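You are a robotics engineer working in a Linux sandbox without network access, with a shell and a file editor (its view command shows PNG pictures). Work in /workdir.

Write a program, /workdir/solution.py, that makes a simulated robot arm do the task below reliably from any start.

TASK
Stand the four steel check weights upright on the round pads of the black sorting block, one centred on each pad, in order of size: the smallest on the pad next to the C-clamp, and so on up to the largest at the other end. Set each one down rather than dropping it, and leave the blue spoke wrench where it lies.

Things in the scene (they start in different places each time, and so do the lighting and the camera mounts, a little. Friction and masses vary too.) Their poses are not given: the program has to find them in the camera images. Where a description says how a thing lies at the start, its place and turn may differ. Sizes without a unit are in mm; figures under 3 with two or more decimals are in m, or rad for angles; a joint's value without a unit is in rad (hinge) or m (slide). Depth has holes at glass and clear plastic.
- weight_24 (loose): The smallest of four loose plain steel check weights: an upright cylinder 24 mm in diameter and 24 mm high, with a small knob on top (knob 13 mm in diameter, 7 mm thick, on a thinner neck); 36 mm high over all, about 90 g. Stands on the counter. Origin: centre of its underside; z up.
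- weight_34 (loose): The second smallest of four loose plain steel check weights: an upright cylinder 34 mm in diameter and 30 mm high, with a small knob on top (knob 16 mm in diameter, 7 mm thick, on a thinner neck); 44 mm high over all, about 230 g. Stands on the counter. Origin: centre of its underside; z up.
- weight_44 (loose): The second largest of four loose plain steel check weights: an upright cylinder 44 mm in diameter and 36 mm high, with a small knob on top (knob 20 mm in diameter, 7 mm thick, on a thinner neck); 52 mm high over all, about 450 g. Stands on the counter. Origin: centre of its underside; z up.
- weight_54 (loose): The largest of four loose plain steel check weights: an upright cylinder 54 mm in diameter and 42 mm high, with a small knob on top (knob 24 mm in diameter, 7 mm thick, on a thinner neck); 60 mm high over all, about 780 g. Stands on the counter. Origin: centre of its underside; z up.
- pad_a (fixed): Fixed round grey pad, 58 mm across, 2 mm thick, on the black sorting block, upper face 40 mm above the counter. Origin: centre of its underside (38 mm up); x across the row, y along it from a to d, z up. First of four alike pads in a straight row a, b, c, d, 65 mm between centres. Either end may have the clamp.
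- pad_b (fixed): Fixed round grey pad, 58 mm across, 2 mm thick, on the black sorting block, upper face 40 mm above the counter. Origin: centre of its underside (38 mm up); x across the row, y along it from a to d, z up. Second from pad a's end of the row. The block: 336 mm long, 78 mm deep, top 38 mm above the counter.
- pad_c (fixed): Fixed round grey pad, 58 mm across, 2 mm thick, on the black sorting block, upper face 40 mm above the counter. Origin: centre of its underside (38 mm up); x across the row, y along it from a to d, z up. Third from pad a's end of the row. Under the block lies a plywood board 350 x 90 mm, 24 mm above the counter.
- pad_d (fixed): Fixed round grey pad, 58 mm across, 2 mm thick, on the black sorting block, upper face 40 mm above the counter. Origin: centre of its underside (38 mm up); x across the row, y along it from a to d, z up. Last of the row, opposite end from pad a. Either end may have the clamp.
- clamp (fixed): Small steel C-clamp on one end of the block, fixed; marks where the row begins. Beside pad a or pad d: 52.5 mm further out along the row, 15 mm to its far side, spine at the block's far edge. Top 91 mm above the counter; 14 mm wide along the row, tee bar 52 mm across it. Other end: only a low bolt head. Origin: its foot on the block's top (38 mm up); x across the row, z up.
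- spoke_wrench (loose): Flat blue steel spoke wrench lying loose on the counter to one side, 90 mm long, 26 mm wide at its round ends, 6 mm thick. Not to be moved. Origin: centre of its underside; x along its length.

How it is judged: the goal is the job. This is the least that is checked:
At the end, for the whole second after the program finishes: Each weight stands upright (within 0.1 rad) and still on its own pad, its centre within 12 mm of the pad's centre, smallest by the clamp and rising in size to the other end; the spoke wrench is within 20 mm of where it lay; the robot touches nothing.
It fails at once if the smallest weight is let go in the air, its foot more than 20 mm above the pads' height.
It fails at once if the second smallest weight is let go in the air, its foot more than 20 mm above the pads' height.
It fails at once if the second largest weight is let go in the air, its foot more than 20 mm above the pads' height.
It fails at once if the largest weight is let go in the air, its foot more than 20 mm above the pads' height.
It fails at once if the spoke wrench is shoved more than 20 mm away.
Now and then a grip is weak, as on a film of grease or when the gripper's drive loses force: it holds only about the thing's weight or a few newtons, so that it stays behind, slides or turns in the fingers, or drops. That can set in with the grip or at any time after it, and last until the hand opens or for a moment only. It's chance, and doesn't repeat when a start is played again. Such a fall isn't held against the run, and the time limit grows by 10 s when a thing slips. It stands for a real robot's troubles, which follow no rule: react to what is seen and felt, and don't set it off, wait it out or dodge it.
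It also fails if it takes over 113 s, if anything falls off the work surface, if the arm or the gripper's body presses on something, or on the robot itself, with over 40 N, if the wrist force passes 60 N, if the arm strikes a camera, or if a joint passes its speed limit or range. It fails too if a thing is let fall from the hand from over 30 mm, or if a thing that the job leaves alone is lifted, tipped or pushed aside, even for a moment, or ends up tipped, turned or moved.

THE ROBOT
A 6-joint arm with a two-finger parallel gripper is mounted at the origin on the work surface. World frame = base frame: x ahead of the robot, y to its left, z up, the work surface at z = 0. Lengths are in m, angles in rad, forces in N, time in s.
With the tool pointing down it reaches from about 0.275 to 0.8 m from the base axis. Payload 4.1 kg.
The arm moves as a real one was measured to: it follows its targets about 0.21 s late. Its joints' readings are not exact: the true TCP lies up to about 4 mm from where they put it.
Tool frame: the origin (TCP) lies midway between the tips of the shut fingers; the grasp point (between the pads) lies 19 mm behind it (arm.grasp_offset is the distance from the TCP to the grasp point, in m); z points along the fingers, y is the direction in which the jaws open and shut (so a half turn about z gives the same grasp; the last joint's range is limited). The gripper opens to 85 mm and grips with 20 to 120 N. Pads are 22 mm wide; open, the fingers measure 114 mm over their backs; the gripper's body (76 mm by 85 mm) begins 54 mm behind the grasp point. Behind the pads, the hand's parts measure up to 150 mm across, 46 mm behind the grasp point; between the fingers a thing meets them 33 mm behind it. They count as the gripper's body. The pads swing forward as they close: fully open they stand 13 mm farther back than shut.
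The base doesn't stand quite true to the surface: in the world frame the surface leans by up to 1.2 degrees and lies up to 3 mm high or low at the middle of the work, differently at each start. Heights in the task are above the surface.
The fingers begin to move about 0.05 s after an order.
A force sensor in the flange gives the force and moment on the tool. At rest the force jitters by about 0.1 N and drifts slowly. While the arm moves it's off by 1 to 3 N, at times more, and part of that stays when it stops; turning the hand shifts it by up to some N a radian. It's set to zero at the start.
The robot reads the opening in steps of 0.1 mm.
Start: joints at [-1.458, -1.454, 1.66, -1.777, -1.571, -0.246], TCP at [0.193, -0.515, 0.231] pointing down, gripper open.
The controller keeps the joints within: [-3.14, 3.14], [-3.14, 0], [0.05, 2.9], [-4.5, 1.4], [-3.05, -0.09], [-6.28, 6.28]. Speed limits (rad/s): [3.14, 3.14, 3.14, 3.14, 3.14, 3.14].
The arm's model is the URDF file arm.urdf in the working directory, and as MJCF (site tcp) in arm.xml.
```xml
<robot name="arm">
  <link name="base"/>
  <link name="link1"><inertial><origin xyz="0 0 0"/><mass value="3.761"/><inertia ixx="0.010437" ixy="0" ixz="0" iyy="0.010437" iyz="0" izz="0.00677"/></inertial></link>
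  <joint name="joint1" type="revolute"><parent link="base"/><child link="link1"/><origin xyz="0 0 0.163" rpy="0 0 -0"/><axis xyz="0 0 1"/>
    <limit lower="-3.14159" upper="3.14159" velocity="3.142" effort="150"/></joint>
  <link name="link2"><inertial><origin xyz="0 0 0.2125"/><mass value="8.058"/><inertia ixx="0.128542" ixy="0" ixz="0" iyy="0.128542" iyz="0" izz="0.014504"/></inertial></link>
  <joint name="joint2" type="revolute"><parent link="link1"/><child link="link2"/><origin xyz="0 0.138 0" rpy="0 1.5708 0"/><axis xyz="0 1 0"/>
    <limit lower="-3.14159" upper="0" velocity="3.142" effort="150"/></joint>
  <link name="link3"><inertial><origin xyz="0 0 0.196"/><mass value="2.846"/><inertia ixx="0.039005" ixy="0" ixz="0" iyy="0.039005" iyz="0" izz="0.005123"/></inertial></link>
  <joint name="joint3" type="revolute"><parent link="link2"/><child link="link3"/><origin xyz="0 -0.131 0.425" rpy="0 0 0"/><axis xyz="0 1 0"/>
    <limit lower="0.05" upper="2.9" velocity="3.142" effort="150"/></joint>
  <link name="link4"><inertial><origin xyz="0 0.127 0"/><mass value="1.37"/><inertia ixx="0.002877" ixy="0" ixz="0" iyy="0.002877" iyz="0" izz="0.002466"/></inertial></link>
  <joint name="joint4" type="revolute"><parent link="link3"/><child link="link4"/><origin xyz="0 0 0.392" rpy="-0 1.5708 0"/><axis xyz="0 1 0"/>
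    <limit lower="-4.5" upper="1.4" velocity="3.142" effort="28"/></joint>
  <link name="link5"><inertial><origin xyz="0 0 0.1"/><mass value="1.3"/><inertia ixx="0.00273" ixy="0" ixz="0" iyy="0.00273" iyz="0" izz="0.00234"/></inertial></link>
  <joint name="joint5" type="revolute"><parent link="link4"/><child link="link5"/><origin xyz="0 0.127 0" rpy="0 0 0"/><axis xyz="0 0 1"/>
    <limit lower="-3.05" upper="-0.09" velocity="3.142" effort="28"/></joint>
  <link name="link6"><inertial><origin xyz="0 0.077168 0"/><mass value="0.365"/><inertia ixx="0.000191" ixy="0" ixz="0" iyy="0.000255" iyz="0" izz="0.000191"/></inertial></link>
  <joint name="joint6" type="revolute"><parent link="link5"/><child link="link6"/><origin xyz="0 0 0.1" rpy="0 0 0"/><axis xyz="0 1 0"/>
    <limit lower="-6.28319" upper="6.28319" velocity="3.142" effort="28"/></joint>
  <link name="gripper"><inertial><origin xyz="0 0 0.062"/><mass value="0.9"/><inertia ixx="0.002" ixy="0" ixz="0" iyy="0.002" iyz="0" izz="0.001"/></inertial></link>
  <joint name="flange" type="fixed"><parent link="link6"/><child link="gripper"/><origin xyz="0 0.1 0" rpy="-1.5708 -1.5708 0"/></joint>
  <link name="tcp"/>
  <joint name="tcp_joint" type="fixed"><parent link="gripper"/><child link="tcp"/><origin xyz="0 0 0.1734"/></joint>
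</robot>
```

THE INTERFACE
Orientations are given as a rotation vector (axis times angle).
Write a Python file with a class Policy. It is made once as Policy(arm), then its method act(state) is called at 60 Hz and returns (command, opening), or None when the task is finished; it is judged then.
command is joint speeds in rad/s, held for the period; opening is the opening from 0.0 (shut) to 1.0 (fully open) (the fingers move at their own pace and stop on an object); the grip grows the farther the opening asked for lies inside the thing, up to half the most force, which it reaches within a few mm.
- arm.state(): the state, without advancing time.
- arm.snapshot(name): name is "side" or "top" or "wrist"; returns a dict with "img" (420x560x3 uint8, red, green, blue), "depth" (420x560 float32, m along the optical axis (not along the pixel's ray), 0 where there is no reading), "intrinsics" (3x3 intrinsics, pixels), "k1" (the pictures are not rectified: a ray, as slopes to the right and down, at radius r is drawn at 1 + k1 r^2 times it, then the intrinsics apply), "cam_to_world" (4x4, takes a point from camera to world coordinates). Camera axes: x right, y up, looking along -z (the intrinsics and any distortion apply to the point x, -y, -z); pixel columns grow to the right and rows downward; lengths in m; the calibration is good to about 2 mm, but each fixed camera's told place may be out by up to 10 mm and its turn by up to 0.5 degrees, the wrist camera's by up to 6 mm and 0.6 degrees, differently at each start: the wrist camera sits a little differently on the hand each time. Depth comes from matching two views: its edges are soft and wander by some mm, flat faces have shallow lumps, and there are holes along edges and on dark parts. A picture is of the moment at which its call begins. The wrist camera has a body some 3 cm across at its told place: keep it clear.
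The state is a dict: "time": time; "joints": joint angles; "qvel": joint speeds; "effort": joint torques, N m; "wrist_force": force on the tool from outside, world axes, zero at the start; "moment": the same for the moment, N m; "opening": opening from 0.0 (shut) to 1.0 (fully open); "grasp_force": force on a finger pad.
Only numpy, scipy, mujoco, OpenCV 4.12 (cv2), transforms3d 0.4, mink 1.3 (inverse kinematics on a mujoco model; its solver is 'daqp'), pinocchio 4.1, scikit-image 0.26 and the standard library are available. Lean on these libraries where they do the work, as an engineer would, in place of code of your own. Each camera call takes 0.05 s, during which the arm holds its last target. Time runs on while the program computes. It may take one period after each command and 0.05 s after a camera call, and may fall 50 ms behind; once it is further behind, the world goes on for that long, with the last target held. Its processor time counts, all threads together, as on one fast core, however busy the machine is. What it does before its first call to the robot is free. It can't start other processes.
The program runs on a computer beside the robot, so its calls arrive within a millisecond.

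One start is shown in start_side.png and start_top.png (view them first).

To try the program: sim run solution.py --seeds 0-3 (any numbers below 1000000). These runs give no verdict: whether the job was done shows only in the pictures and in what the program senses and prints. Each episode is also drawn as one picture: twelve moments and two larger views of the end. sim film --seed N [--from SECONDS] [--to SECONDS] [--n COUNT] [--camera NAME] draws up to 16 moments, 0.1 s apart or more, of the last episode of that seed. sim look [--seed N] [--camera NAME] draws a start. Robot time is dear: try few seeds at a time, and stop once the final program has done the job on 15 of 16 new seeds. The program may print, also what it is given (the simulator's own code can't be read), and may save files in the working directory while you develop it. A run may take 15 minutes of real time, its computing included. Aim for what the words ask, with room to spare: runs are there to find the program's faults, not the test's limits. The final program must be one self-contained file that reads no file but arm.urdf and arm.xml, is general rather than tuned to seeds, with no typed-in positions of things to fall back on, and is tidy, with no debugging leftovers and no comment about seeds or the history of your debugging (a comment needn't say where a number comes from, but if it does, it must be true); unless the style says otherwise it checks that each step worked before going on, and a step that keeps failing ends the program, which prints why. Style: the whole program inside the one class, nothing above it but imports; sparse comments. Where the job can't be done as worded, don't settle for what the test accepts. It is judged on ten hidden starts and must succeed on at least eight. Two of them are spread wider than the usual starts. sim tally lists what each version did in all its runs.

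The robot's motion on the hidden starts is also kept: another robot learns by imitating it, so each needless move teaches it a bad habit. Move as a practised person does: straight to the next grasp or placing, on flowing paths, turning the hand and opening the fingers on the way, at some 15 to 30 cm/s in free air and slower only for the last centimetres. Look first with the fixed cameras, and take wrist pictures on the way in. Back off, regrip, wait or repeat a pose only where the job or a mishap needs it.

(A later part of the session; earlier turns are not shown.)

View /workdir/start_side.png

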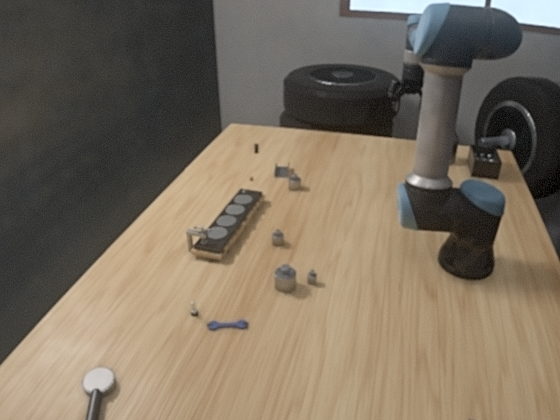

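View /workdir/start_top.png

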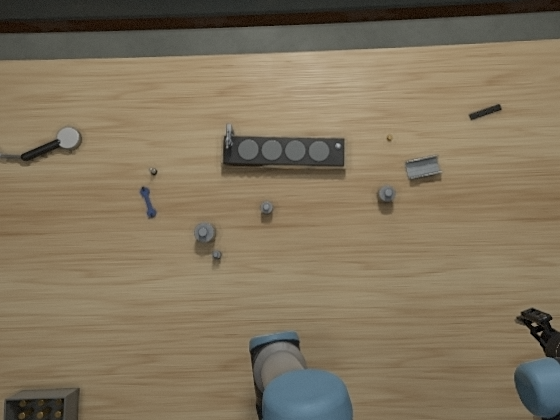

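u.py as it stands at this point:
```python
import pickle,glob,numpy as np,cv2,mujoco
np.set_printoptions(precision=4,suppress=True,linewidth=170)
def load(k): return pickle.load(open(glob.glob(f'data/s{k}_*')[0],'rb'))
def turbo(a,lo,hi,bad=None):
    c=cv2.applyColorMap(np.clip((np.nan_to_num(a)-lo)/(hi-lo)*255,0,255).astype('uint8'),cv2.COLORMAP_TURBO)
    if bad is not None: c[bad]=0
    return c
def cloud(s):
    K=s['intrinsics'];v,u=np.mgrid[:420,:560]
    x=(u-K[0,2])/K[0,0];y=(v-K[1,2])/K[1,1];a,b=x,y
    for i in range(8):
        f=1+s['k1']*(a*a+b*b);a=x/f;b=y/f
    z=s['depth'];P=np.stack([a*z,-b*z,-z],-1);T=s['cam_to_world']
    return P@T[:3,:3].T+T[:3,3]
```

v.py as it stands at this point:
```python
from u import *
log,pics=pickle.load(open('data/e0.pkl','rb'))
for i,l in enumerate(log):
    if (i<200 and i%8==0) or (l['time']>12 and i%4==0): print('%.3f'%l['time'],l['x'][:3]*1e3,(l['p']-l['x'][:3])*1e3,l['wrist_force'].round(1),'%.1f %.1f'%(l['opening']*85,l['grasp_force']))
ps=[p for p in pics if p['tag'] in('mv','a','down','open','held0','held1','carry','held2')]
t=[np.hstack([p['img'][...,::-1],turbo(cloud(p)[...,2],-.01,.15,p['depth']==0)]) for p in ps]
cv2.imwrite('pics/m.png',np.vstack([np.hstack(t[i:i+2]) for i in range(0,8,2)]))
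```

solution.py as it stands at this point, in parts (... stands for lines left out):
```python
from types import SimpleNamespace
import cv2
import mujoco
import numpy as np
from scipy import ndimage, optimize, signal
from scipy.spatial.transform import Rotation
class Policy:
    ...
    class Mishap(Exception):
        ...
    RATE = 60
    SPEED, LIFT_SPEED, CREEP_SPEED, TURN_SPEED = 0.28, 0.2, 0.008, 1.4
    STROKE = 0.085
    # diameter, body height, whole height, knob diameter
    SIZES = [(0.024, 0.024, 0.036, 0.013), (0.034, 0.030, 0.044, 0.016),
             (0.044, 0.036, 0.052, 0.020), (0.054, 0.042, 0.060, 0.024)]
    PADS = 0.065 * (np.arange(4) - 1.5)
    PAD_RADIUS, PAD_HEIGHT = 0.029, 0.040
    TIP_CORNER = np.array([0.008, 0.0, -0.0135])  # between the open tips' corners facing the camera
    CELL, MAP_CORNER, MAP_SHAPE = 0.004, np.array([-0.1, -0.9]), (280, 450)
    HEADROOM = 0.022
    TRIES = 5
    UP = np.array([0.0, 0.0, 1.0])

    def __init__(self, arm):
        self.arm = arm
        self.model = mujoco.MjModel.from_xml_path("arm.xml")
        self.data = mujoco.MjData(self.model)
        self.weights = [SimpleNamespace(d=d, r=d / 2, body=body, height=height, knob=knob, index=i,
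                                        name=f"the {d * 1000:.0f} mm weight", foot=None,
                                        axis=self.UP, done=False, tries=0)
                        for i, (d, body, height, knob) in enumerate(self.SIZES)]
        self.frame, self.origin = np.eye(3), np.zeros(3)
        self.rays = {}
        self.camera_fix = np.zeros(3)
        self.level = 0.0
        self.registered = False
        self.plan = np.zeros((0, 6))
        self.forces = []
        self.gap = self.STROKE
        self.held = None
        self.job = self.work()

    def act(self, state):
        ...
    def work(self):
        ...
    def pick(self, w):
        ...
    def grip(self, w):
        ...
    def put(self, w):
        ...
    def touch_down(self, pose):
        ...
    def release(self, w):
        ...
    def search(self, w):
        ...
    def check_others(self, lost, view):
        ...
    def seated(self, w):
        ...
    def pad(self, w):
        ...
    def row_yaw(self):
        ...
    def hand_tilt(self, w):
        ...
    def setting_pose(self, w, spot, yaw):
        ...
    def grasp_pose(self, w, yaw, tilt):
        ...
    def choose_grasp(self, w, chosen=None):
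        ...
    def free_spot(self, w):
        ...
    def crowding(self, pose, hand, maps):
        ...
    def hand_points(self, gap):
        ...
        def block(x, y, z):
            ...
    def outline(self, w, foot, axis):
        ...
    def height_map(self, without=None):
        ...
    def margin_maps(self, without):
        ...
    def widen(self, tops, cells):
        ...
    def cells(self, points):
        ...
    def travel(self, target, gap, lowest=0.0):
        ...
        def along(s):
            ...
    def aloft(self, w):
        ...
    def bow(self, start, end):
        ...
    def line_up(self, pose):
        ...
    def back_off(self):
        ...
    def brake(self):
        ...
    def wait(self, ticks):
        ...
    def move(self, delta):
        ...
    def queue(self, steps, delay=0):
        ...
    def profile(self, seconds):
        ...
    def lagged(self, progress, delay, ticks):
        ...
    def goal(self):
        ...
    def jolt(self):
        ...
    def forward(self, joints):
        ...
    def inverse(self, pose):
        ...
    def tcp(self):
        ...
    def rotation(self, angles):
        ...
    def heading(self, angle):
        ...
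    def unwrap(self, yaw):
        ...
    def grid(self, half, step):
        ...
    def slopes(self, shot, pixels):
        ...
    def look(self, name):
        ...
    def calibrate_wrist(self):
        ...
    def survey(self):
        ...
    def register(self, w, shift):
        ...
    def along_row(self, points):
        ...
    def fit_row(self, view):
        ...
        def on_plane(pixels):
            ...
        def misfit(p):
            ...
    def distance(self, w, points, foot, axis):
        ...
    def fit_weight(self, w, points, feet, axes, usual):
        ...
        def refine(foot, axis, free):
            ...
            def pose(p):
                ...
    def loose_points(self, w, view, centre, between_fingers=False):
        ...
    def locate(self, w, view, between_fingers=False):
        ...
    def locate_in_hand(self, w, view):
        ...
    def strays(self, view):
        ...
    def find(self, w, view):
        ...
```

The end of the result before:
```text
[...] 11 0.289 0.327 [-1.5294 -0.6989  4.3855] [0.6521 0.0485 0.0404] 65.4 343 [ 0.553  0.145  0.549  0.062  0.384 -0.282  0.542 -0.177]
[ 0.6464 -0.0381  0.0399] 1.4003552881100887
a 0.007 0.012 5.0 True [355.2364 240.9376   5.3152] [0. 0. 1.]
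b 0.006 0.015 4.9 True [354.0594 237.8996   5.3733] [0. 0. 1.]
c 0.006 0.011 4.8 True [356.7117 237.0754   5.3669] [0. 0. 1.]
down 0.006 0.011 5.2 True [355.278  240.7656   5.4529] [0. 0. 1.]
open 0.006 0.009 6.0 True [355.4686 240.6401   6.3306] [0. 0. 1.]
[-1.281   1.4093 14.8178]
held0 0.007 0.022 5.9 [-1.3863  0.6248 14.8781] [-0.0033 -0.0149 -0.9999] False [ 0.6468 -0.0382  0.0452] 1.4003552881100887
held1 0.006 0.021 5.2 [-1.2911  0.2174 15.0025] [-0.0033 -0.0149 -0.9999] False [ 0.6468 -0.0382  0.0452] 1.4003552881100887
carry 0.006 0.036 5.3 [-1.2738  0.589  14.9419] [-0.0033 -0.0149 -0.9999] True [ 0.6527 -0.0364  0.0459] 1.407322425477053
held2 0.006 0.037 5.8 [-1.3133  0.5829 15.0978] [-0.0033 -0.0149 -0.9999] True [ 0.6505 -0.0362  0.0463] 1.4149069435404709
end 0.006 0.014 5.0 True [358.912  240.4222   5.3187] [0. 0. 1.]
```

```bash
cd /workdir; sed -i 's/TIP_CORNER = np.array(\[0.008,/TIP_CORNER = np.array([0.010,/; s/^        self.arm = arm$/        cv2.setNumThreads(1)\n        self.arm = arm/' solution.py
cat > tail.py <<'E'

Base=Policy
import pickle,os,time
np.set_printoptions(precision=1,suppress=True,linewidth=170)
class Policy(Base):
    def __init__(s,arm):
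        super().__init__(arm);s.log=[];s.pics=[];s.tag=''
    def P(s,*a): print('%.2f'%s.state['time'],*a)
    def act(s,st):
        try: r=super().act(st)
        except Exception:
            import traceback;traceback.print_exc();print(traceback.format_exc());r=None
        if r is not None: s.log.append(dict(st,pose=s.pose.copy(),p=s.tcp()[0],gap=s.gap,v=r[0],held=s.held.index if s.held else -1))
        else:
            n=len([f for f in os.listdir('data') if f[0]=='r']);print('log r%d'%n)
            pickle.dump((s.log,s.pics),open('data/r%d.pkl'%n,'wb'))
        return r
    def look(s,n):
        st=s.arm.state();v=super().look(n);s.pics.append(dict(v.shot,st=st,name=n));return v
    def locate(s,w,v,between_fingers=False):
        e=w.foot;r=super().locate(w,v,between_fingers)
        s.P('  set' if between_fingers else 'see',w.index,r,'d',(w.foot-e)*1e3,'lvl %.1f'%((w.foot[2]-s.level)*1e3),'q %.2f'%s.q,'' if w.axis[2]==1 else w.axis*10, '' if between_fingers else (e-v.tcp[0])*1e3);return r
    def fit_weight(s,*a):
        r=super().fit_weight(*a);s.q=r[2];return r
    def find(s,w,v):
        r=super().find(w,v);s.P('find',r,*((w.foot*1e3,w.axis*10) if r else ()));return r
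    def locate_in_hand(s,w,v):
        e=w.hand_foot;super().locate_in_hand(w,v);s.h=('hand',w.hand_foot*1e3,'d',(w.hand_foot-e)*1e3,'tilt %.2f q %.2f'%(s.hand_tilt(w),s.q));s.rw=()
    def fit_row(s,v):
        e=s.pad(s.held) if s.held else 0;r=super().fit_row(v)
        if s.held: s.rw=('row',r,(s.pad(s.held)-e)*1e3)
        return r
    def touch_down(s,pose):
        yield from super().touch_down(pose)
        s.P('  put',*s.h,*s.rw,'touch %.1f'%((s.tcp()[0][2]-pose[2])*1e3),'F %.1f'%s.jolt()[2])
E
cat > dbg.sh <<'E'
cat solution.py tail.py $2 > dbg.py; sim run dbg.py --seeds $1
E
time sh dbg.sh 1-2
```

```text
seed 1: ran (26.17 s, 0.61 s of it while the program computed)
  peaks (forces smoothed over 0.04 s; joint_speed as a share of its limit): {'wrist_N': 13.22, 'joint_speed': 0.28}
  printed:
    2.83 see 0 True d [  4.3 -15.5   3.2] lvl -0.4 q 0.99  [ 25.7  54.6 -84.8]
    6.06   put hand [0.2 0.4 8.1] d [ 0.2  0.4 -0.3] tilt 0.00 q 1.00 row True [0.2 0.9 0.4] touch -0.5 F 6.4
    6.19   set 0 True d [-0.  -0.2 -0.4] lvl 39.9 q 1.00  
    7.01 see 1 True d [ 0.4 -2.4 -0.4] lvl 0.1 q 0.99  [-58.  -34.7 -99.4]
    8.7 s, the 34 mm weight: it slipped out of the fingers
    9.28 see 0 True d [ 0.9  0.3 -0.2] lvl 39.7 q 1.00  [ 49.5  61.2 -65.1]
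    9.28 see 2 False d [0. 0. 0.] lvl 0.2 q 0.00  [ -25.3 -286.4 -104.8]
    9.28 see 3 False d [0. 0. 0.] lvl 0.2 q 0.00  [ -24.5  293.6 -104.8]
    9.28 find True [478.6  42.8   2.8] [ 0.  0. 10.]
    9.54 see 1 True d [-0.4 -0.4 -0.1] lvl -0.1 q 1.00  [ -44.     1.3 -107.7]
    12.34   put hand [-0.2  0.6  8.3] d [-0.2  0.5 -0.1] tilt -0.00 q 1.00 row True [-0.1  0.   0.2] touch -0.1 F 6.2
    12.47   set 1 True d [-0.   0.  -0.1] lvl 39.9 q 1.00  
    13.99 see 2 True d [ 3.5 -0.6  1.8] lvl 0.2 q 0.99  [-19.9 -56.2 -95.3]
    17.54   put hand [-1.9  0.2 10.3] d [-1.8  0.2 -0.1] tilt -0.00 q 1.00 row True [-0.6  0.5  0.8] touch -0.4 F 7.9
    17.68   set 2 True d [-0.3  0.2 -0.3] lvl 40.0 q 1.00  
    19.31 see 3 True d [-0.5  1.5 -2.7] lvl -0.6 q 1.00  [ -19.4   57.2 -116.9]
    23.86   put hand [ 0.1  0.2 18.4] d [ 0.  -0.  -0.2] tilt 0.00 q 1.00 row True [ 0.3 -0.5 -0.1] touch 0.4 F 6.9
    23.99   set 3 True d [-0.2  0.1  0.4] lvl 40.0 q 1.00  
    All four weights stand on their pads.
    log r1
seed 2: ran (24.64 s, 0.34 s of it while the program computed)
  peaks (forces smoothed over 0.04 s; joint_speed as a share of its limit): {'wrist_N': 18.45, 'joint_speed': 0.36}
  printed:
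    2.64 see 0 True d [-12.2  -5.9  -1.4] lvl -0.7 q 1.00  [ 29.9  52.2 -85. ]
    5.92   put hand [-0.1  0.1  8.4] d [-0.1  0.1 -0. ] tilt -0.00 q 1.00 row True [-0.4  3.8 -0.4] touch -0.5 F 3.0
    6.06   set 0 True d [ 0.1 -0.1 -0.5] lvl 39.8 q 1.00  
    7.66 see 1 True d [3.4 7.9 0.5] lvl -0.3 q 1.00  [-22.3 -55.6 -74. ]
    11.34   put hand [0.4 0.1 8.7] d [0.4 0.  0.2] tilt 0.00 q 1.00 row True [-0.3  1.2  0.6] touch -0.9 F 5.8
    11.47   set 1 True d [ 0.   0.  -0.7] lvl 39.9 q 1.00  
    12.71 see 2 True d [0.4 4.5 0.5] lvl 0.4 q 0.99  [ -55.5   23.6 -109.8]
    16.12   put hand [-0.3  0.1 11. ] d [-0.3 -0.2  0.5] tilt 0.00 q 1.00 row True [ 0.2 -1.9 -0.6] touch 0.0 F 7.7
    16.26   set 2 True d [-0.3  0.2  0.1] lvl 39.9 q 1.00  
    18.02 see 3 True d [1.1 5.2 0.1] lvl 0.1 q 0.99  [ -29.9   51.7 -117.1]
    22.32   put hand [ 0.   0.1 18.9] d [-0.2 -0.3  0.2] tilt 0.00 q 1.00 row True [-0.4 -0.1  0.1] touch 0.2 F 9.5
    22.46   set 3 True d [-0.6  0.3  0.2] lvl 39.6 q 0.99  
    All four weights stand on their pads.
    log r0
seed 1 drawn, picture: /workdir/pics/film_15_1.png
seed 2 drawn, picture: /workdir/pics/film_15_2.png
2 run

real	1m4.654s
user	0m0.052s
sys	0m0.012s
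```

View /workdir/pics/film_15_1.png

```bash
cd /workdir; cat > pl.py <<'E'
from u import *
import sys
log,pics=pickle.load(open(f'data/r{sys.argv[1]}.pkl','rb'))
t=np.array([l['time'] for l in log]);p=np.array([l['p'] for l in log]);x=np.array([l['pose'] for l in log])
W=1800;im=np.full((1000,W,3),255,'uint8')
def pl(y,lo,hi,row,c,name=''):
    pts=np.c_[t/t[-1]*W,(row+1)*200-np.clip((y-lo)/(hi-lo),0,1)*190-5].astype('i4');cv2.polylines(im,[pts],False,c,1,cv2.LINE_AA);cv2.line(im,(0,row*200),(W,row*200),(150,)*3)
    if name:cv2.putText(im,f'{name} {lo}..{hi}',(5,row*200+15),0,.5,(0,0,0))
for s in range(int(t[-1])+1): cv2.line(im,(int(s/t[-1]*W),0),(int(s/t[-1]*W),1000),(230,)*3)
v=np.gradient(p,t,axis=0)
pl(np.linalg.norm(v,axis=1),0,.4,0,(0,0,0),'speed');pl(np.linalg.norm(v[:,:2],axis=1),0,.4,0,(0,0,255));pl(p[:,2],0,.25,1,(0,0,0),'z');pl(x[:,3],-3.2,.5,1,(255,0,0))
pl(np.array([l['opening']*85 for l in log]),0,85,2,(0,0,0),'open/grip');pl(np.array([l['grasp_force'] for l in log]),0,85,2,(0,0,255))
for k,c in enumerate([(0,0,255),(0,160,0),(255,0,0)]): pl(np.array([l['wrist_force'][k] for l in log]),-20,20,3,c,'F')
for k in range(6): pl(np.array([l['v'][k] for l in log]),-2,2,4,(40*k,200-30*k,255*(k%2)),'cmd')
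cv2.imwrite('pics/m.png',im)
if len(sys.argv)>2:
  for l in log:
    if float(sys.argv[2])<l['time']<float(sys.argv[3]): print('%.2f'%l['time'],(l['p']*1e3).round(1),l['wrist_force'].round(1),'%.1f %.1f'%(l['opening']*85,l['grasp_force']))
E
python pl.py 1 7.9 8.8
```

View /workdir/pics/m.png

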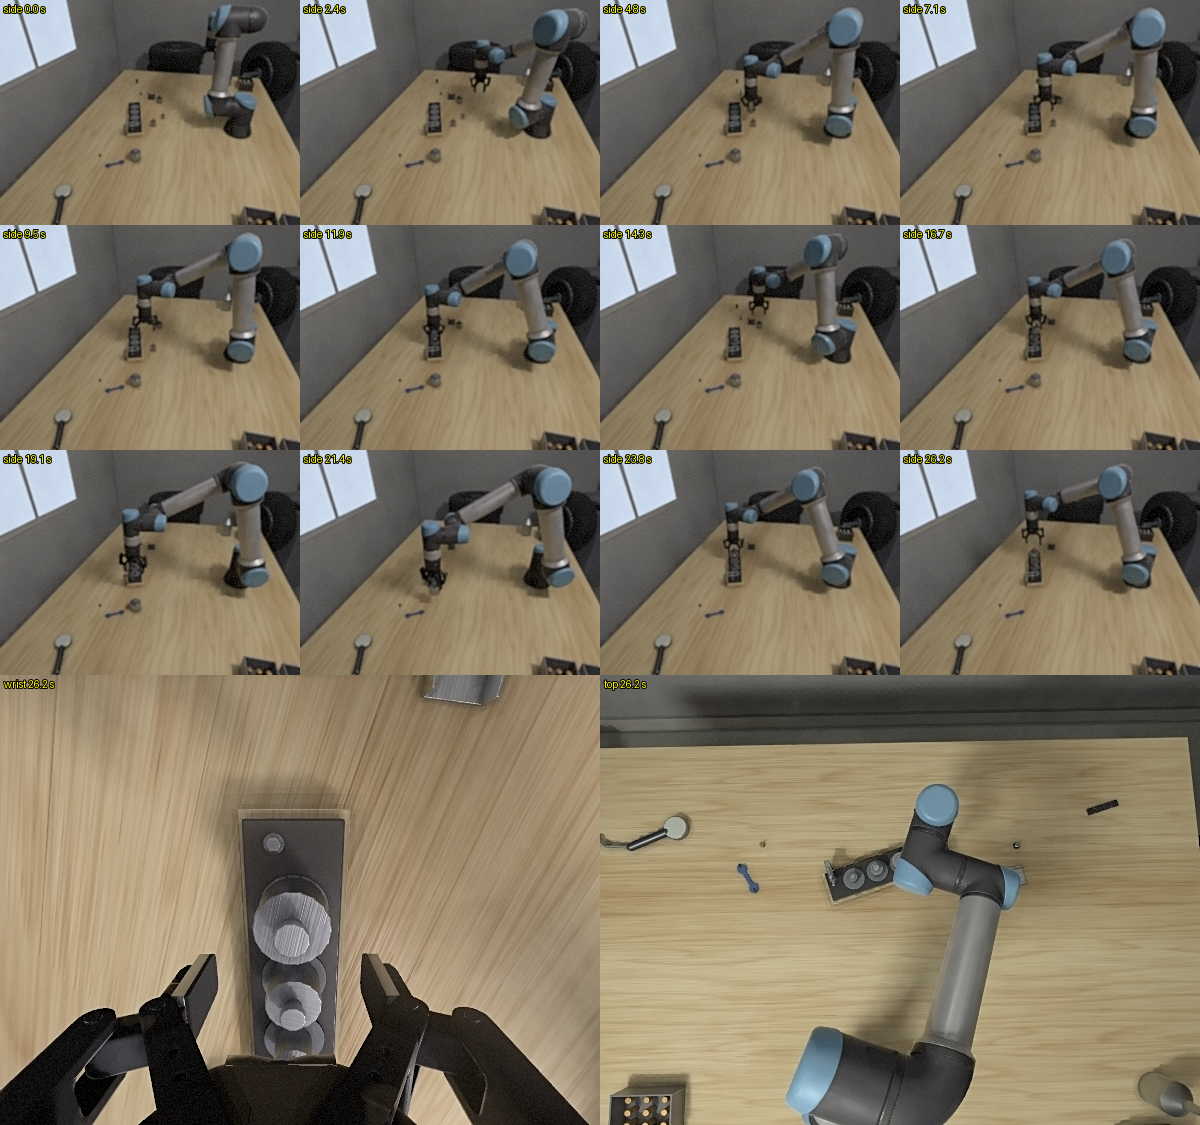

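```text
7.91 [478.5  41.9  20. ] [-0.2 -0.4 -0.1] 60.0 0.0
7.92 [478.4  41.9  18.7] [-0.5 -0.7 -0. ] 60.0 0.0
7.94 [478.4  41.9  17.7] [ 0.5 -0.4  0.5] 60.0 0.0
7.96 [478.4  41.9  16.7] [ 0.5  0.2 -0.2] 60.0 0.0
7.97 [478.4  41.9  15.9] [0.4 0.1 0.1] 60.0 0.0
7.99 [478.4  41.9  15.2] [0.  0.2 0.8] 60.0 0.0
8.01 [478.4  41.9  14.6] [-0.3  0.3  0.3] 60.0 0.0
8.03 [478.4  41.9  14.1] [-0.3  0.8 -0. ] 60.0 0.0
8.04 [478.4  41.9  13.6] [-0.5 -0.2 -0.3] 60.0 0.0
8.06 [478.4  41.9  13.2] [-0.8  0.8  0.2] 60.0 0.0
8.07 [478.3  41.9  12.9] [-0.5  0.3  0.2] 58.6 0.0
8.09 [478.3  41.9  12.6] [-0.2  0.   0.2] 56.5 0.0
8.11 [478.3  41.9  12.3] [ 0. -0. -0.] 54.1 0.0
8.12 [478.3  41.9  12.1] [ 0.5 -0.1  0. ] 51.8 0.0
8.14 [478.3  41.9  11.9] [0.1 0.1 0.3] 49.4 0.0
8.16 [478.3  41.9  11.7] [ 0.5  0.3 -0.1] 46.9 0.0
8.18 [478.3  41.9  11.6] [-0.   0.2  0.3] 44.3 0.0
8.19 [478.3  41.9  11.5] [-0.1  0.5 -0.1] 42.0 0.0
8.21 [478.3  41.9  11.4] [-0.1  0.3 -0.3] 39.4 0.0
8.22 [478.3  41.9  11.3] [-0.3 -0.1  0.3] 36.9 0.0
8.24 [478.3  41.9  11.2] [-0.3  0.1  0.1] 34.4 0.0
8.26 [478.4  41.9  11.2] [-9.3  1.4 28.8] 32.3 47.7
8.28 [478.6  41.9  11.4] [-3.   0.9 13.4] 32.0 59.2
8.29 [478.7  41.9  11.4] [-3.6  0.7 10.7] 32.0 59.1
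8.31 [478.7  41.9  11.4] [-3.8  0.8 12.8] 32.0 59.1
8.32 [478.7  41.9  11.4] [-4.   0.8 13.2] 32.0 59.1
8.34 [478.7  41.9  11.4] [-3.8  0.4 13.5] 32.0 59.2
8.36 [478.7  41.9  11.4] [-3.9  0.3 13.2] 32.0 59.2
8.38 [478.7  41.9  11.4] [-4.   0.6 12.3] 32.0 59.1
8.39 [478.7  41.9  11.5] [-2.7  0.2 10.1] 32.0 59.0
8.41 [478.6  41.9  11.5] [-1.   0.4  5.9] 32.0 58.9
8.43 [478.6  41.9  11.6] [ 1.2 -0.3  0. ] 31.9 59.4
8.44 [478.5  41.9  11.6] [-0.3 -0.  -3. ] 31.9 59.3
8.46 [478.3  41.9  11.8] [-0.3 -0.1 -3.4] 31.9 59.3
8.47 [478.2  41.9  12.1] [-0. -0. -4.] 31.9 59.3
8.49 [478.1  41.9  12.6] [ 0.2  0.2 -4.1] 31.9 59.3
8.51 [478.   41.9  13.3] [-0.2 -0.2 -3.6] 32.7 31.2
8.53 [478.   41.9  14.2] [-0.5  0.1 -3.6] 33.0 23.1
8.54 [478.   41.9  15.3] [-0.6  0.6 -3.4] 33.2 16.1
8.56 [478.   41.9  16.7] [-0.5  0.2 -2.9] 33.2 14.1
8.57 [478.   41.9  18.2] [ 1.2  0.5 -2.5] 33.2 12.4
8.59 [478.1  41.9  20. ] [-0.5  0.8 -2.6] 33.2 11.4
8.61 [478.1  41.9  21.9] [-0.8  0.8 -2.8] 33.2 10.2
8.62 [478.2  41.9  24. ] [-0.2  0.5 -2.1] 33.2 8.9
8.64 [478.3  41.9  26.2] [-1.5 -0.1 -1.7] 33.2 7.4
8.66 [478.5  41.9  28.6] [-2.   0.  -2.1] 33.2 5.7
8.68 [478.8  41.9  31. ] [-1.7 -0.4 -2.3] 33.0 4.9
8.69 [479.1  41.9  33.6] [-0.9 -0.2 -1.9] 31.4 0.0
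8.71 [479.7  41.9  36.3] [-0.8 -0.5 -1.2] 28.7 0.0
8.72 [480.4  41.9  39. ] [-0.7 -0.2 -1.1] 26.3 0.0
8.74 [481.3  41.8  41.8] [-0.9 -0.8 -1.2] 25.4 0.0
8.76 [482.3  41.8  44.6] [-0.2 -0.2 -0.5] 25.2 0.0
8.78 [483.7  41.8  47.3] [-0.9 -0.3 -0.4] 25.0 0.0
8.79 [485.2  41.8  50. ] [-0.6 -0.2 -0.4] 26.5 0.0
```

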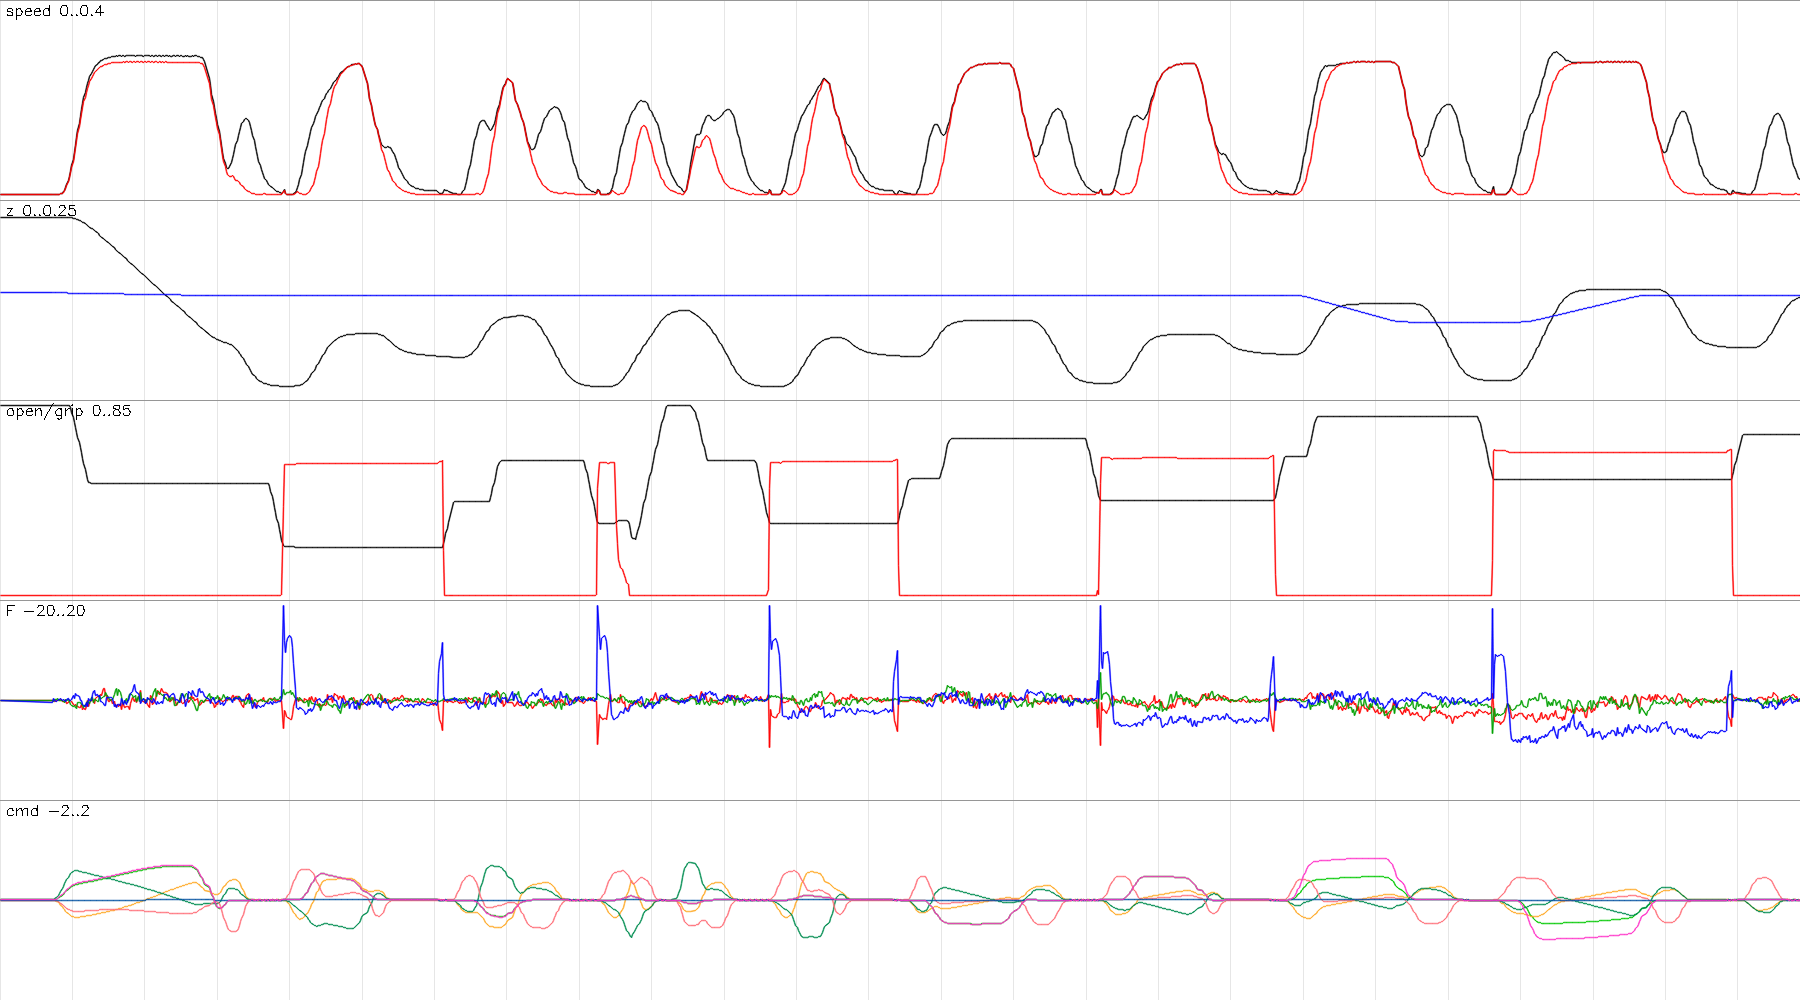

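```bash
cd /workdir; python - <<'E'
s=open('tail.py').read()
s=s.replace("        try: r=super()","""        wk=bool(s.held) and st['grasp_force']<40
        if wk!=s.tag and s.tag!='': s.P('WEAK' if wk else 'weak ends',s.held.index if s.held else None,s.tcp()[0]*1e3,st['grasp_force'])
        s.tag=wk
        try: r=super()""")
open('tail.py','w').write(s)
E
sh dbg.sh 3-8
```

```text
seed 3: ran (24.64 s, 0.88 s of it while the program computed)
  peaks (forces smoothed over 0.04 s; joint_speed as a share of its limit): {'wrist_N': 18.15, 'joint_speed': 0.46}
  printed:
    2.68 see 0 True d [-0.   4.9 -8.4] lvl 0.6 q 0.97  [ 43.6  42.1 -98.5]
    5.93   put hand [0.5 0.  8.1] d [ 0.5  0.  -0.3] tilt 0.00 q 1.00 row True [-3.2  1.7  1.8] touch -0.2 F 5.5
    6.07   set 0 True d [-0.3 -0.1  0. ] lvl 40.8 q 1.00  
    7.73 see 1 True d [-2.3  2.1  2.9] lvl 0.6 q 1.00  [-39.1  45.6 -74.1]
    11.28   put hand [0.4 0.  8.3] d [ 0.4  0.  -0.1] tilt -0.00 q 1.00 row True [ 0.8 -1.2  0.1] touch 0.2 F 3.6
    11.42   set 1 True d [-0.3 -0.1  0.2] lvl 40.6 q 1.00  
    13.43 see 2 True d [-3.2 -2.4 -1.2] lvl -0.3 q 1.00  [ -29.5  -52.  -111.1]
    17.97   put hand [0.6 0.3 9.9] d [ 0.7  0.2 -0.6] tilt -0.00 q 1.00 row True [ 0.2  0.8 -0.2] touch 0.6 F 9.0
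    18.10   set 2 True d [0.2 0.3 0.6] lvl 40.6 q 1.00  
    19.15 see 3 True d [-1.6 -1.2  1.8] lvl 0.7 q 0.99  [ -61.2    9.2 -119.7]
    22.23   put hand [ 0.3  0.1 18.5] d [ 0.7 -0.1 -0.2] tilt -0.00 q 1.00 row True [ 0.4 -0.3  0.6] touch 0.3 F 9.5
    22.37   set 3 True d [-0.4  0.   0.3] lvl 40.6 q 1.00  
    All four weights stand on their pads.
    log r2
seed 4: ran (24.07 s, 1.08 s of it while the program computed)
  peaks (forces smoothed over 0.04 s; joint_speed as a share of its limit): {'wrist_N': 19.69, 'joint_speed': 0.29}
  printed:
    3.18 see 0 True d [6.3 2.3 5.8] lvl 0.4 q 1.00  [ 33.3  50.5 -87.7]
    6.00   put hand [ 0.9 -0.1  8. ] d [ 1.  -0.1 -0.5] tilt -0.00 q 1.00 row True [-1.  -1.5  0.5] touch 0.4 F 6.0
    6.13   set 0 True d [-0.2  0.1  0.6] lvl 40.7 q 1.00  
    7.30 see 1 True d [ 1.1 -4.  -0.1] lvl 0.4 q 0.99  [ -56.4  -17.7 -116.9]
    11.02   put hand [0.2 0.2 7.9] d [ 0.3  0.2 -0.5] tilt -0.00 q 1.00 row True [-0.1 -0.2 -0.1] touch 0.4 F 7.0
    11.15   set 1 True d [ 0.3 -0.   0.4] lvl 40.5 q 1.00  
    12.40 see 2 True d [-4.5 -6.5 -0.3] lvl 0.2 q 0.98  [ -58.4   16.7 -111. ]
    15.82   put hand [-0.6  0.1  9.9] d [-0.6 -0.1 -0.6] tilt -0.00 q 1.00 row True [ 0.6 -0.9  0.2] touch 0.4 F 7.1
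    15.95   set 2 True d [-0.5  0.1  0.3] lvl 40.6 q 1.00  
    17.83 see 3 True d [-6.3 -4.9 -0.6] lvl 0.2 q 0.99  [ -46.3   37.6 -118.3]
    21.75   put hand [ 0.2  0.3 18. ] d [ 0.  -0.1 -0.7] tilt 0.00 q 0.99 row True [ 0.4 -1.   0.1] touch 0.4 F 5.0
    21.88   set 3 True d [-0.5  0.1  0.3] lvl 40.6 q 0.99  
    All four weights stand on their pads.
    log r4
seed 5: ran (24.11 s, 0.96 s of it while the program computed)
  peaks (forces smoothed over 0.04 s; joint_speed as a share of its limit): {'wrist_N': 14.9, 'joint_speed': 0.36}
  printed:
    2.42 see 0 True d [ 0.7 -0.3 -1.6] lvl -0.0 q 1.00  [ 29.   52.5 -91.7]
    5.45   put hand [0.3 0.1 8.5] d [0.4 0.1 0.1] tilt -0.00 q 1.00 row True [-0.1 -0.   0.3] touch 0.1 F 5.6
    5.58   set 0 True d [-0.1  0.   0.2] lvl 39.9 q 1.00  
    7.90 see 1 True d [-4.3  0.7 -0.2] lvl -0.2 q 1.00  [ -20.5   56.4 -101.3]
    12.12 WEAK 1 [ 609.4 -113.6   49. ] 30.948046445846558
    12.23   put hand [0.3 0.2 8.4] d [ 0.3  0.1 -0. ] tilt 0.00 q 1.00 row True [-1.  -0.8  0.3] touch 0.6 F 3.8
    12.23 weak ends None [ 609.5 -113.7   47.9] 18.250871300697327
    12.37   set 1 True d [-0.3 -0.  -0.1] lvl 40.0 q 1.00  
    13.48 see 2 True d [-1.  -1.6  0.1] lvl 0.0 q 0.99  [ -44.9   39.9 -109.8]
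    16.84   put hand [-0.1  0.4 10.8] d [-0.1  0.2  0.3] tilt 0.00 q 1.00 row True [-0.  -0.3 -0. ] touch -0.1 F 5.2
    16.98   set 2 True d [ 0.1  0.1 -0.1] lvl 39.9 q 1.00  
    18.24 see 3 True d [-2.1  3.2  0.1] lvl 0.0 q 0.98  [ -23.1   55.3 -117.3]
    21.59   put hand [ 0.1 -0.2 18.8] d [ 0.  -0.4  0.1] tilt 0.00 q 0.99 row True [-0.2 -0.3  0.1] touch -0.1 F 6.6
    21.73   set 3 True d [-0.4  0.1 -0.3] lvl 39.9 q 1.00  
    All four weights stand on their pads.
    log r3
seed 6: ran (24.28 s, 0.9 s of it while the program computed)
  peaks (forces smoothed over 0.04 s; joint_speed as a share of its limit): {'wrist_N': 18.44, 'joint_speed': 0.44}
  printed:
    3.52 see 0 True d [ 0.9  2.1 -2.7] lvl -0.0 q 1.00  [ 24.3  55.4 -97.7]
    6.47   put hand [0.5 0.1 8.3] d [ 0.5  0.1 -0.1] tilt -0.00 q 1.00 row True [ 0.3 -0.4 -0. ] touch 0.2 F 5.2
    6.60   set 0 True d [-0.2  0.1  0.3] lvl 40.0 q 1.00  
    7.83 see 1 True d [4.6 0.4 1.7] lvl 0.3 q 0.97  [ -16.9   57.  -116.2]
    11.90   put hand [0.2 0.4 8.9] d [0.2 0.3 0.5] tilt 0.00 q 1.00 row True [ 0.1 -0.   0.2] touch -0.4 F 7.5
    12.03   set 1 True d [-0.2  0.1 -0.5] lvl 39.9 q 1.00  
    13.63 see 2 True d [-1.2  2.5 -2.3] lvl -0.3 q 1.00  [ -8.5 -59.5 -82.1]
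    17.20   put hand [ 1.2  0.8 14.5] d [1.3 0.6 3.9] tilt -0.00 q 1.00 row True [-0.9  1.  -0.5] touch -0.3 F 4.7
    17.33   set 2 True d [ 0.   0.1 -0.3] lvl 40.0 q 1.00  
    18.48 see 3 True d [-2.7  0.6 -1.1] lvl -0.1 q 1.00  [ -43.4  -40.3 -100.8]
    21.97   put hand [ 0.6  0.1 19.2] d [ 0.8 -0.4  0.4] tilt -0.00 q 0.99 row True [-1.6 -0.6  2.3] touch -3.0 F 7.2
    22.10   set 3 True d [-0.5  0.3 -3. ] lvl 40.2 q 0.99  
    All four weights stand on their pads.
    log r5
seed 7: ran (24.62 s)
  peaks (forces smoothed over 0.04 s; joint_speed as a share of its limit): {'wrist_N': 17.4, 'joint_speed': 0.25}
  printed:
    2.38 see 0 True d [-0.2  0.5 -2.9] lvl -0.1 q 1.00  [  32.5   51.  -101. ]
    5.50   put hand [0.5 0.3 8.1] d [ 0.5  0.3 -0.3] tilt -0.00 q 1.00 row True [-1.3  0.3 -0.1] touch 0.5 F 5.2
    5.63   set 0 True d [-0.2 -0.1  0.5] lvl 40.2 q 1.00  
    6.98 see 1 True d [0.  1.  1.2] lvl 0.9 q 0.99  [ -60.2    0.3 -102.1]
    10.43   put hand [0.2 0.3 8.5] d [0.2 0.2 0.1] tilt -0.00 q 1.00 row True [-0.1  0.1 -0. ] touch 0.5 F 7.2
    10.57   set 1 True d [-0.1  0.1  0.6] lvl 40.4 q 1.00  
    12.15 see 2 True d [-0.7  3.6  1.3] lvl 0.8 q 0.99  [ -44.4   39.4 -109.1]
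    16.35   put hand [ 0.2 -0.1 10.7] d [ 0.2 -0.3  0.2] tilt 0.00 q 1.00 row True [-0.2  0.4 -0.2] touch 0.7 F 5.5
    16.48   set 2 True d [-0.7  0.1  0.7] lvl 40.4 q 1.00  
    18.38 see 3 True d [-0.4 -1.7  1.1] lvl 0.6 q 0.99  [ -48.7  -34.2 -117.1]
    22.30   put hand [-3.5  0.4 18.4] d [-3.2  0.3 -0.1] tilt -0.00 q 1.00 row True [-0.9  1.1  0.4] touch 0.2 F 6.6
    22.43   set 3 True d [-0.3  0.4  0.2] lvl 40.6 q 1.00  
    All four weights stand on their pads.
    log r6
seed 8: ran (24.32 s, 0.05 s of it while the program computed)
  peaks (forces smoothed over 0.04 s; joint_speed as a share of its limit): {'wrist_N': 18.25, 'joint_speed': 0.25}
  printed:
    2.02 see 0 True d [ 1.6  4.9 -5.9] lvl -0.3 q 0.99  [ 37.8  47.2 -86.4]
    5.57   put hand [-0.2  0.   7.8] d [-0.2  0.1 -0.6] tilt -0.00 q 1.00 row True [-4.7  0.5 -0.8] touch 0.4 F 6.7
    5.70   set 0 True d [0.1 0.1 0.4] lvl 40.1 q 1.00  
    6.68 see 1 True d [-5.2 -0.6  0.9] lvl 0.2 q 0.98  [ -54.5   36.6 -115.9]
    10.52   put hand [0.4 0.3 8.8] d [0.5 0.2 0.3] tilt -0.00 q 1.00 row True [-0.  -2.   0.1] touch 0.3 F 7.3
    10.65   set 1 True d [0.2 0.1 0.3] lvl 40.1 q 1.00  
    12.17 see 2 True d [-4.2 -3.6  0.8] lvl 0.7 q 1.00  [ -45.1  -39.  -110.3]
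    15.75   put hand [ 0.1  0.2 11. ] d [ 0.3 -0.   0.5] tilt -0.00 q 1.00 row True [ 1.1  2.4 -0.2] touch 0.6 F 3.9
    15.88   set 2 True d [-0.5  0.1  0.5] lvl 40.2 q 1.00  
    17.60 see 3 True d [-7.5 -0.6  1. ] lvl 0.6 q 0.99  [ -44.7   39.5 -110. ]
    22.00   put hand [ 0.5  0.1 19.1] d [ 0.6 -0.3  0.4] tilt -0.00 q 1.00 row True [-0.5 -1.7  0.1] touch 0.4 F 6.9
    22.13   set 3 True d [-0.2  0.1  0.4] lvl 40.3 q 0.99  
    All four weights stand on their pads.
    log r7
seed 3 drawn, picture: /workdir/pics/film_21_3.png
seed 4 drawn, picture: /workdir/pics/film_21_4.png
seed 5 drawn, picture: /workdir/pics/film_21_5.png
seed 6 drawn, picture: /workdir/pics/film_21_6.png
seed 7 drawn, picture: /workdir/pics/film_21_7.png
seed 8 drawn, picture: /workdir/pics/film_21_8.png
6 run
```

```bash
cd /workdir; cat > gaps.py <<'E'
from u import *
import sys
for n in sys.argv[1:]:
    log,pics=pickle.load(open(f'data/r{n}.pkl','rb'))
    t=np.array([l['time'] for l in log]);d=np.diff(t)
    print(n,[(round(float(t[i]),1),round(float(d[i]),2)) for i in np.where(d>.02)[0]])
E
python gaps.py 0 1 2 3 4 5 6 7; python pl.py 5 14.6 17.3 | awk 'NR%4==0'
```

View /workdir/pics/film_21_6.png

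```text
0 [(0.0, 0.46), (2.6, 0.07), (4.9, 0.07), (6.1, 0.07), (7.7, 0.07), (10.3, 0.07), (11.5, 0.07), (12.7, 0.07), (15.2, 0.07), (16.3, 0.07), (18.0, 0.07), (21.2, 0.07), (22.5, 0.07)]
1 [(0.0, 0.72), (2.8, 0.07), (5.0, 0.07), (6.2, 0.07), (7.0, 0.07), (9.3, 0.07), (9.5, 0.07), (11.4, 0.07), (12.5, 0.07), (14.0, 0.07), (16.5, 0.07), (17.7, 0.07), (19.3, 0.07), (22.7, 0.07), (24.0, 0.07)]
2 [(0.0, 0.9), (2.7, 0.07), (5.0, 0.07), (6.1, 0.07), (7.7, 0.07), (10.4, 0.07), (11.4, 0.07), (13.4, 0.07), (16.9, 0.07), (18.1, 0.07), (19.1, 0.07), (21.4, 0.07), (22.4, 0.07)]
3 [(0.0, 0.8), (2.4, 0.07), (4.5, 0.07), (5.6, 0.07), (7.9, 0.07), (11.3, 0.07), (12.4, 0.07), (13.5, 0.07), (15.8, 0.14), (17.0, 0.07), (18.2, 0.07), (20.7, 0.07), (21.7, 0.07)]
4 [(0.0, 1.15), (3.2, 0.07), (5.1, 0.07), (6.1, 0.07), (7.3, 0.07), (9.9, 0.07), (11.2, 0.07), (12.4, 0.07), (14.9, 0.12), (15.9, 0.07), (17.8, 0.07), (20.9, 0.07), (21.9, 0.07)]
5 [(0.0, 1.02), (3.5, 0.07), (5.5, 0.07), (6.6, 0.07), (7.8, 0.07), (10.6, 0.07), (12.0, 0.07), (13.6, 0.07), (16.2, 0.07), (17.3, 0.07), (18.5, 0.07), (20.7, 0.07), (22.1, 0.07)]
6 [(0.0, 0.12), (2.4, 0.07), (4.6, 0.07), (5.6, 0.07), (7.0, 0.07), (9.5, 0.07), (10.6, 0.07), (12.2, 0.07), (15.2, 0.07), (16.5, 0.07), (18.4, 0.07), (21.4, 0.07), (22.4, 0.07)]
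7 [(0.0, 0.17), (2.0, 0.07), (4.6, 0.07), (5.7, 0.07), (6.7, 0.07), (9.3, 0.07), (10.7, 0.07), (12.2, 0.07), (14.9, 0.07), (15.9, 0.07), (17.6, 0.07), (20.8, 0.07), (22.1, 0.07)]
14.67 [ 522.4 -327.5    5.9] [ 1.9 -1.9  0.6] 54.5 0.0
14.73 [ 522.6 -327.6    5.6] [ 3.  -2.2  3.1] 44.6 0.4
14.80 [ 522.7 -327.8    6. ] [ 1.  -0.3 10.9] 42.1 62.1
14.87 [ 522.8 -327.8    6. ] [ 1.2 -0.5 10.2] 42.1 62.1
14.93 [ 522.7 -327.7    6.2] [ 2.6 -2.5 -1.8] 42.1 60.9
15.00 [ 522.1 -327.2    7.5] [ 1.1 -1.8 -5.6] 42.0 61.3
15.07 [ 522.  -327.1   12.3] [ 2.3 -1.9 -5.4] 42.0 61.3
15.13 [ 522.1 -327.2   20.6] [ 2.4 -0.3 -5.9] 42.0 61.3
15.20 [ 522.3 -327.1   31.1] [ 3.2 -1.1 -6. ] 42.0 61.3
15.27 [ 522.6 -325.9   42.5] [ 2.2 -2.3 -5.4] 42.0 61.3
15.33 [ 523.2 -322.    53.2] [ 1.  -3.9 -3.8] 42.0 61.4
15.40 [ 524.2 -314.4   61.2] [ 2.4 -2.4 -4.2] 42.0 61.4
15.47 [ 525.6 -302.9   66.3] [ 0.7 -3.  -4.5] 42.0 61.4
15.53 [ 527.4 -288.5   69.3] [ 1.3 -3.  -4.6] 42.0 61.4
15.60 [ 529.4 -272.2   70.9] [ 2.7 -1.9 -5.8] 42.0 61.4
15.67 [ 531.6 -254.8   71.8] [ 2.6 -1.4 -4.5] 42.0 61.0
15.73 [ 533.8 -236.9   72.3] [ 2.  -1.4 -3.5] 42.0 57.8
15.80 [ 535.9 -218.6   72.5] [ 2.  -3.3 -3.9] 41.7 63.6
15.87 [ 538.2 -200.2   72.7] [ 2.2 -3.5 -5.6] 41.7 63.6
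15.93 [ 540.4 -181.6   72.8] [ 0.7 -2.3 -4.7] 41.7 63.6
16.00 [ 542.6 -163.1   72.8] [ 1.5 -2.3 -3.6] 41.7 63.6
16.07 [ 544.7 -144.5   72.8] [ 0.6 -0.9 -4.1] 41.7 63.6
16.13 [ 546.9 -125.9   72.8] [ 0.7 -2.2 -2.8] 41.7 63.6
16.20 [ 549.1 -107.3   72.8] [ 1.9 -4.  -4.1] 41.7 63.6
16.32 [552.6 -76.4  72.8] [ 2.4 -1.9 -6. ] 41.7 63.6
16.38 [554.  -62.8  72.8] [ 2.2 -1.  -4.1] 41.7 63.6
16.45 [555.  -52.5  72.6] [ 2.5 -0.7 -3.6] 41.7 63.6
16.52 [555.8 -44.8  71. ] [ 2.3 -0.7 -3.2] 41.7 63.7
16.58 [556.2 -39.5  67.6] [ 2.5 -0.7 -4.7] 41.7 63.7
16.65 [556.4 -36.1  63.3] [ 3.1 -2.6 -4.3] 41.7 63.7
16.72 [556.4 -34.   59.7] [ 2.5 -2.2 -4.3] 41.7 63.7
16.78 [556.4 -32.8  57.2] [ 2.1 -1.9 -5.1] 41.7 63.7
16.85 [556.5 -32.1  55.5] [ 2.2 -1.2 -3.9] 41.7 63.7
16.92 [556.5 -31.8  54.3] [ 2.1 -1.6 -4. ] 41.7 63.7
16.98 [556.5 -31.6  53.5] [ 2.  -1.7 -4.5] 41.7 63.7
17.05 [556.5 -31.5  52.7] [ 1.7 -1.8 -4.2] 41.7 63.7
17.12 [556.5 -31.4  52.1] [ 2.2 -1.6 -4. ] 41.7 63.7
17.18 [556.5 -31.4  51.5] [ 1.6 -1.2 -4.3] 41.7 63.7
17.25 [556.6 -31.4  51.2] [-3.6 -0.4  9.1] 41.8 65.2
```

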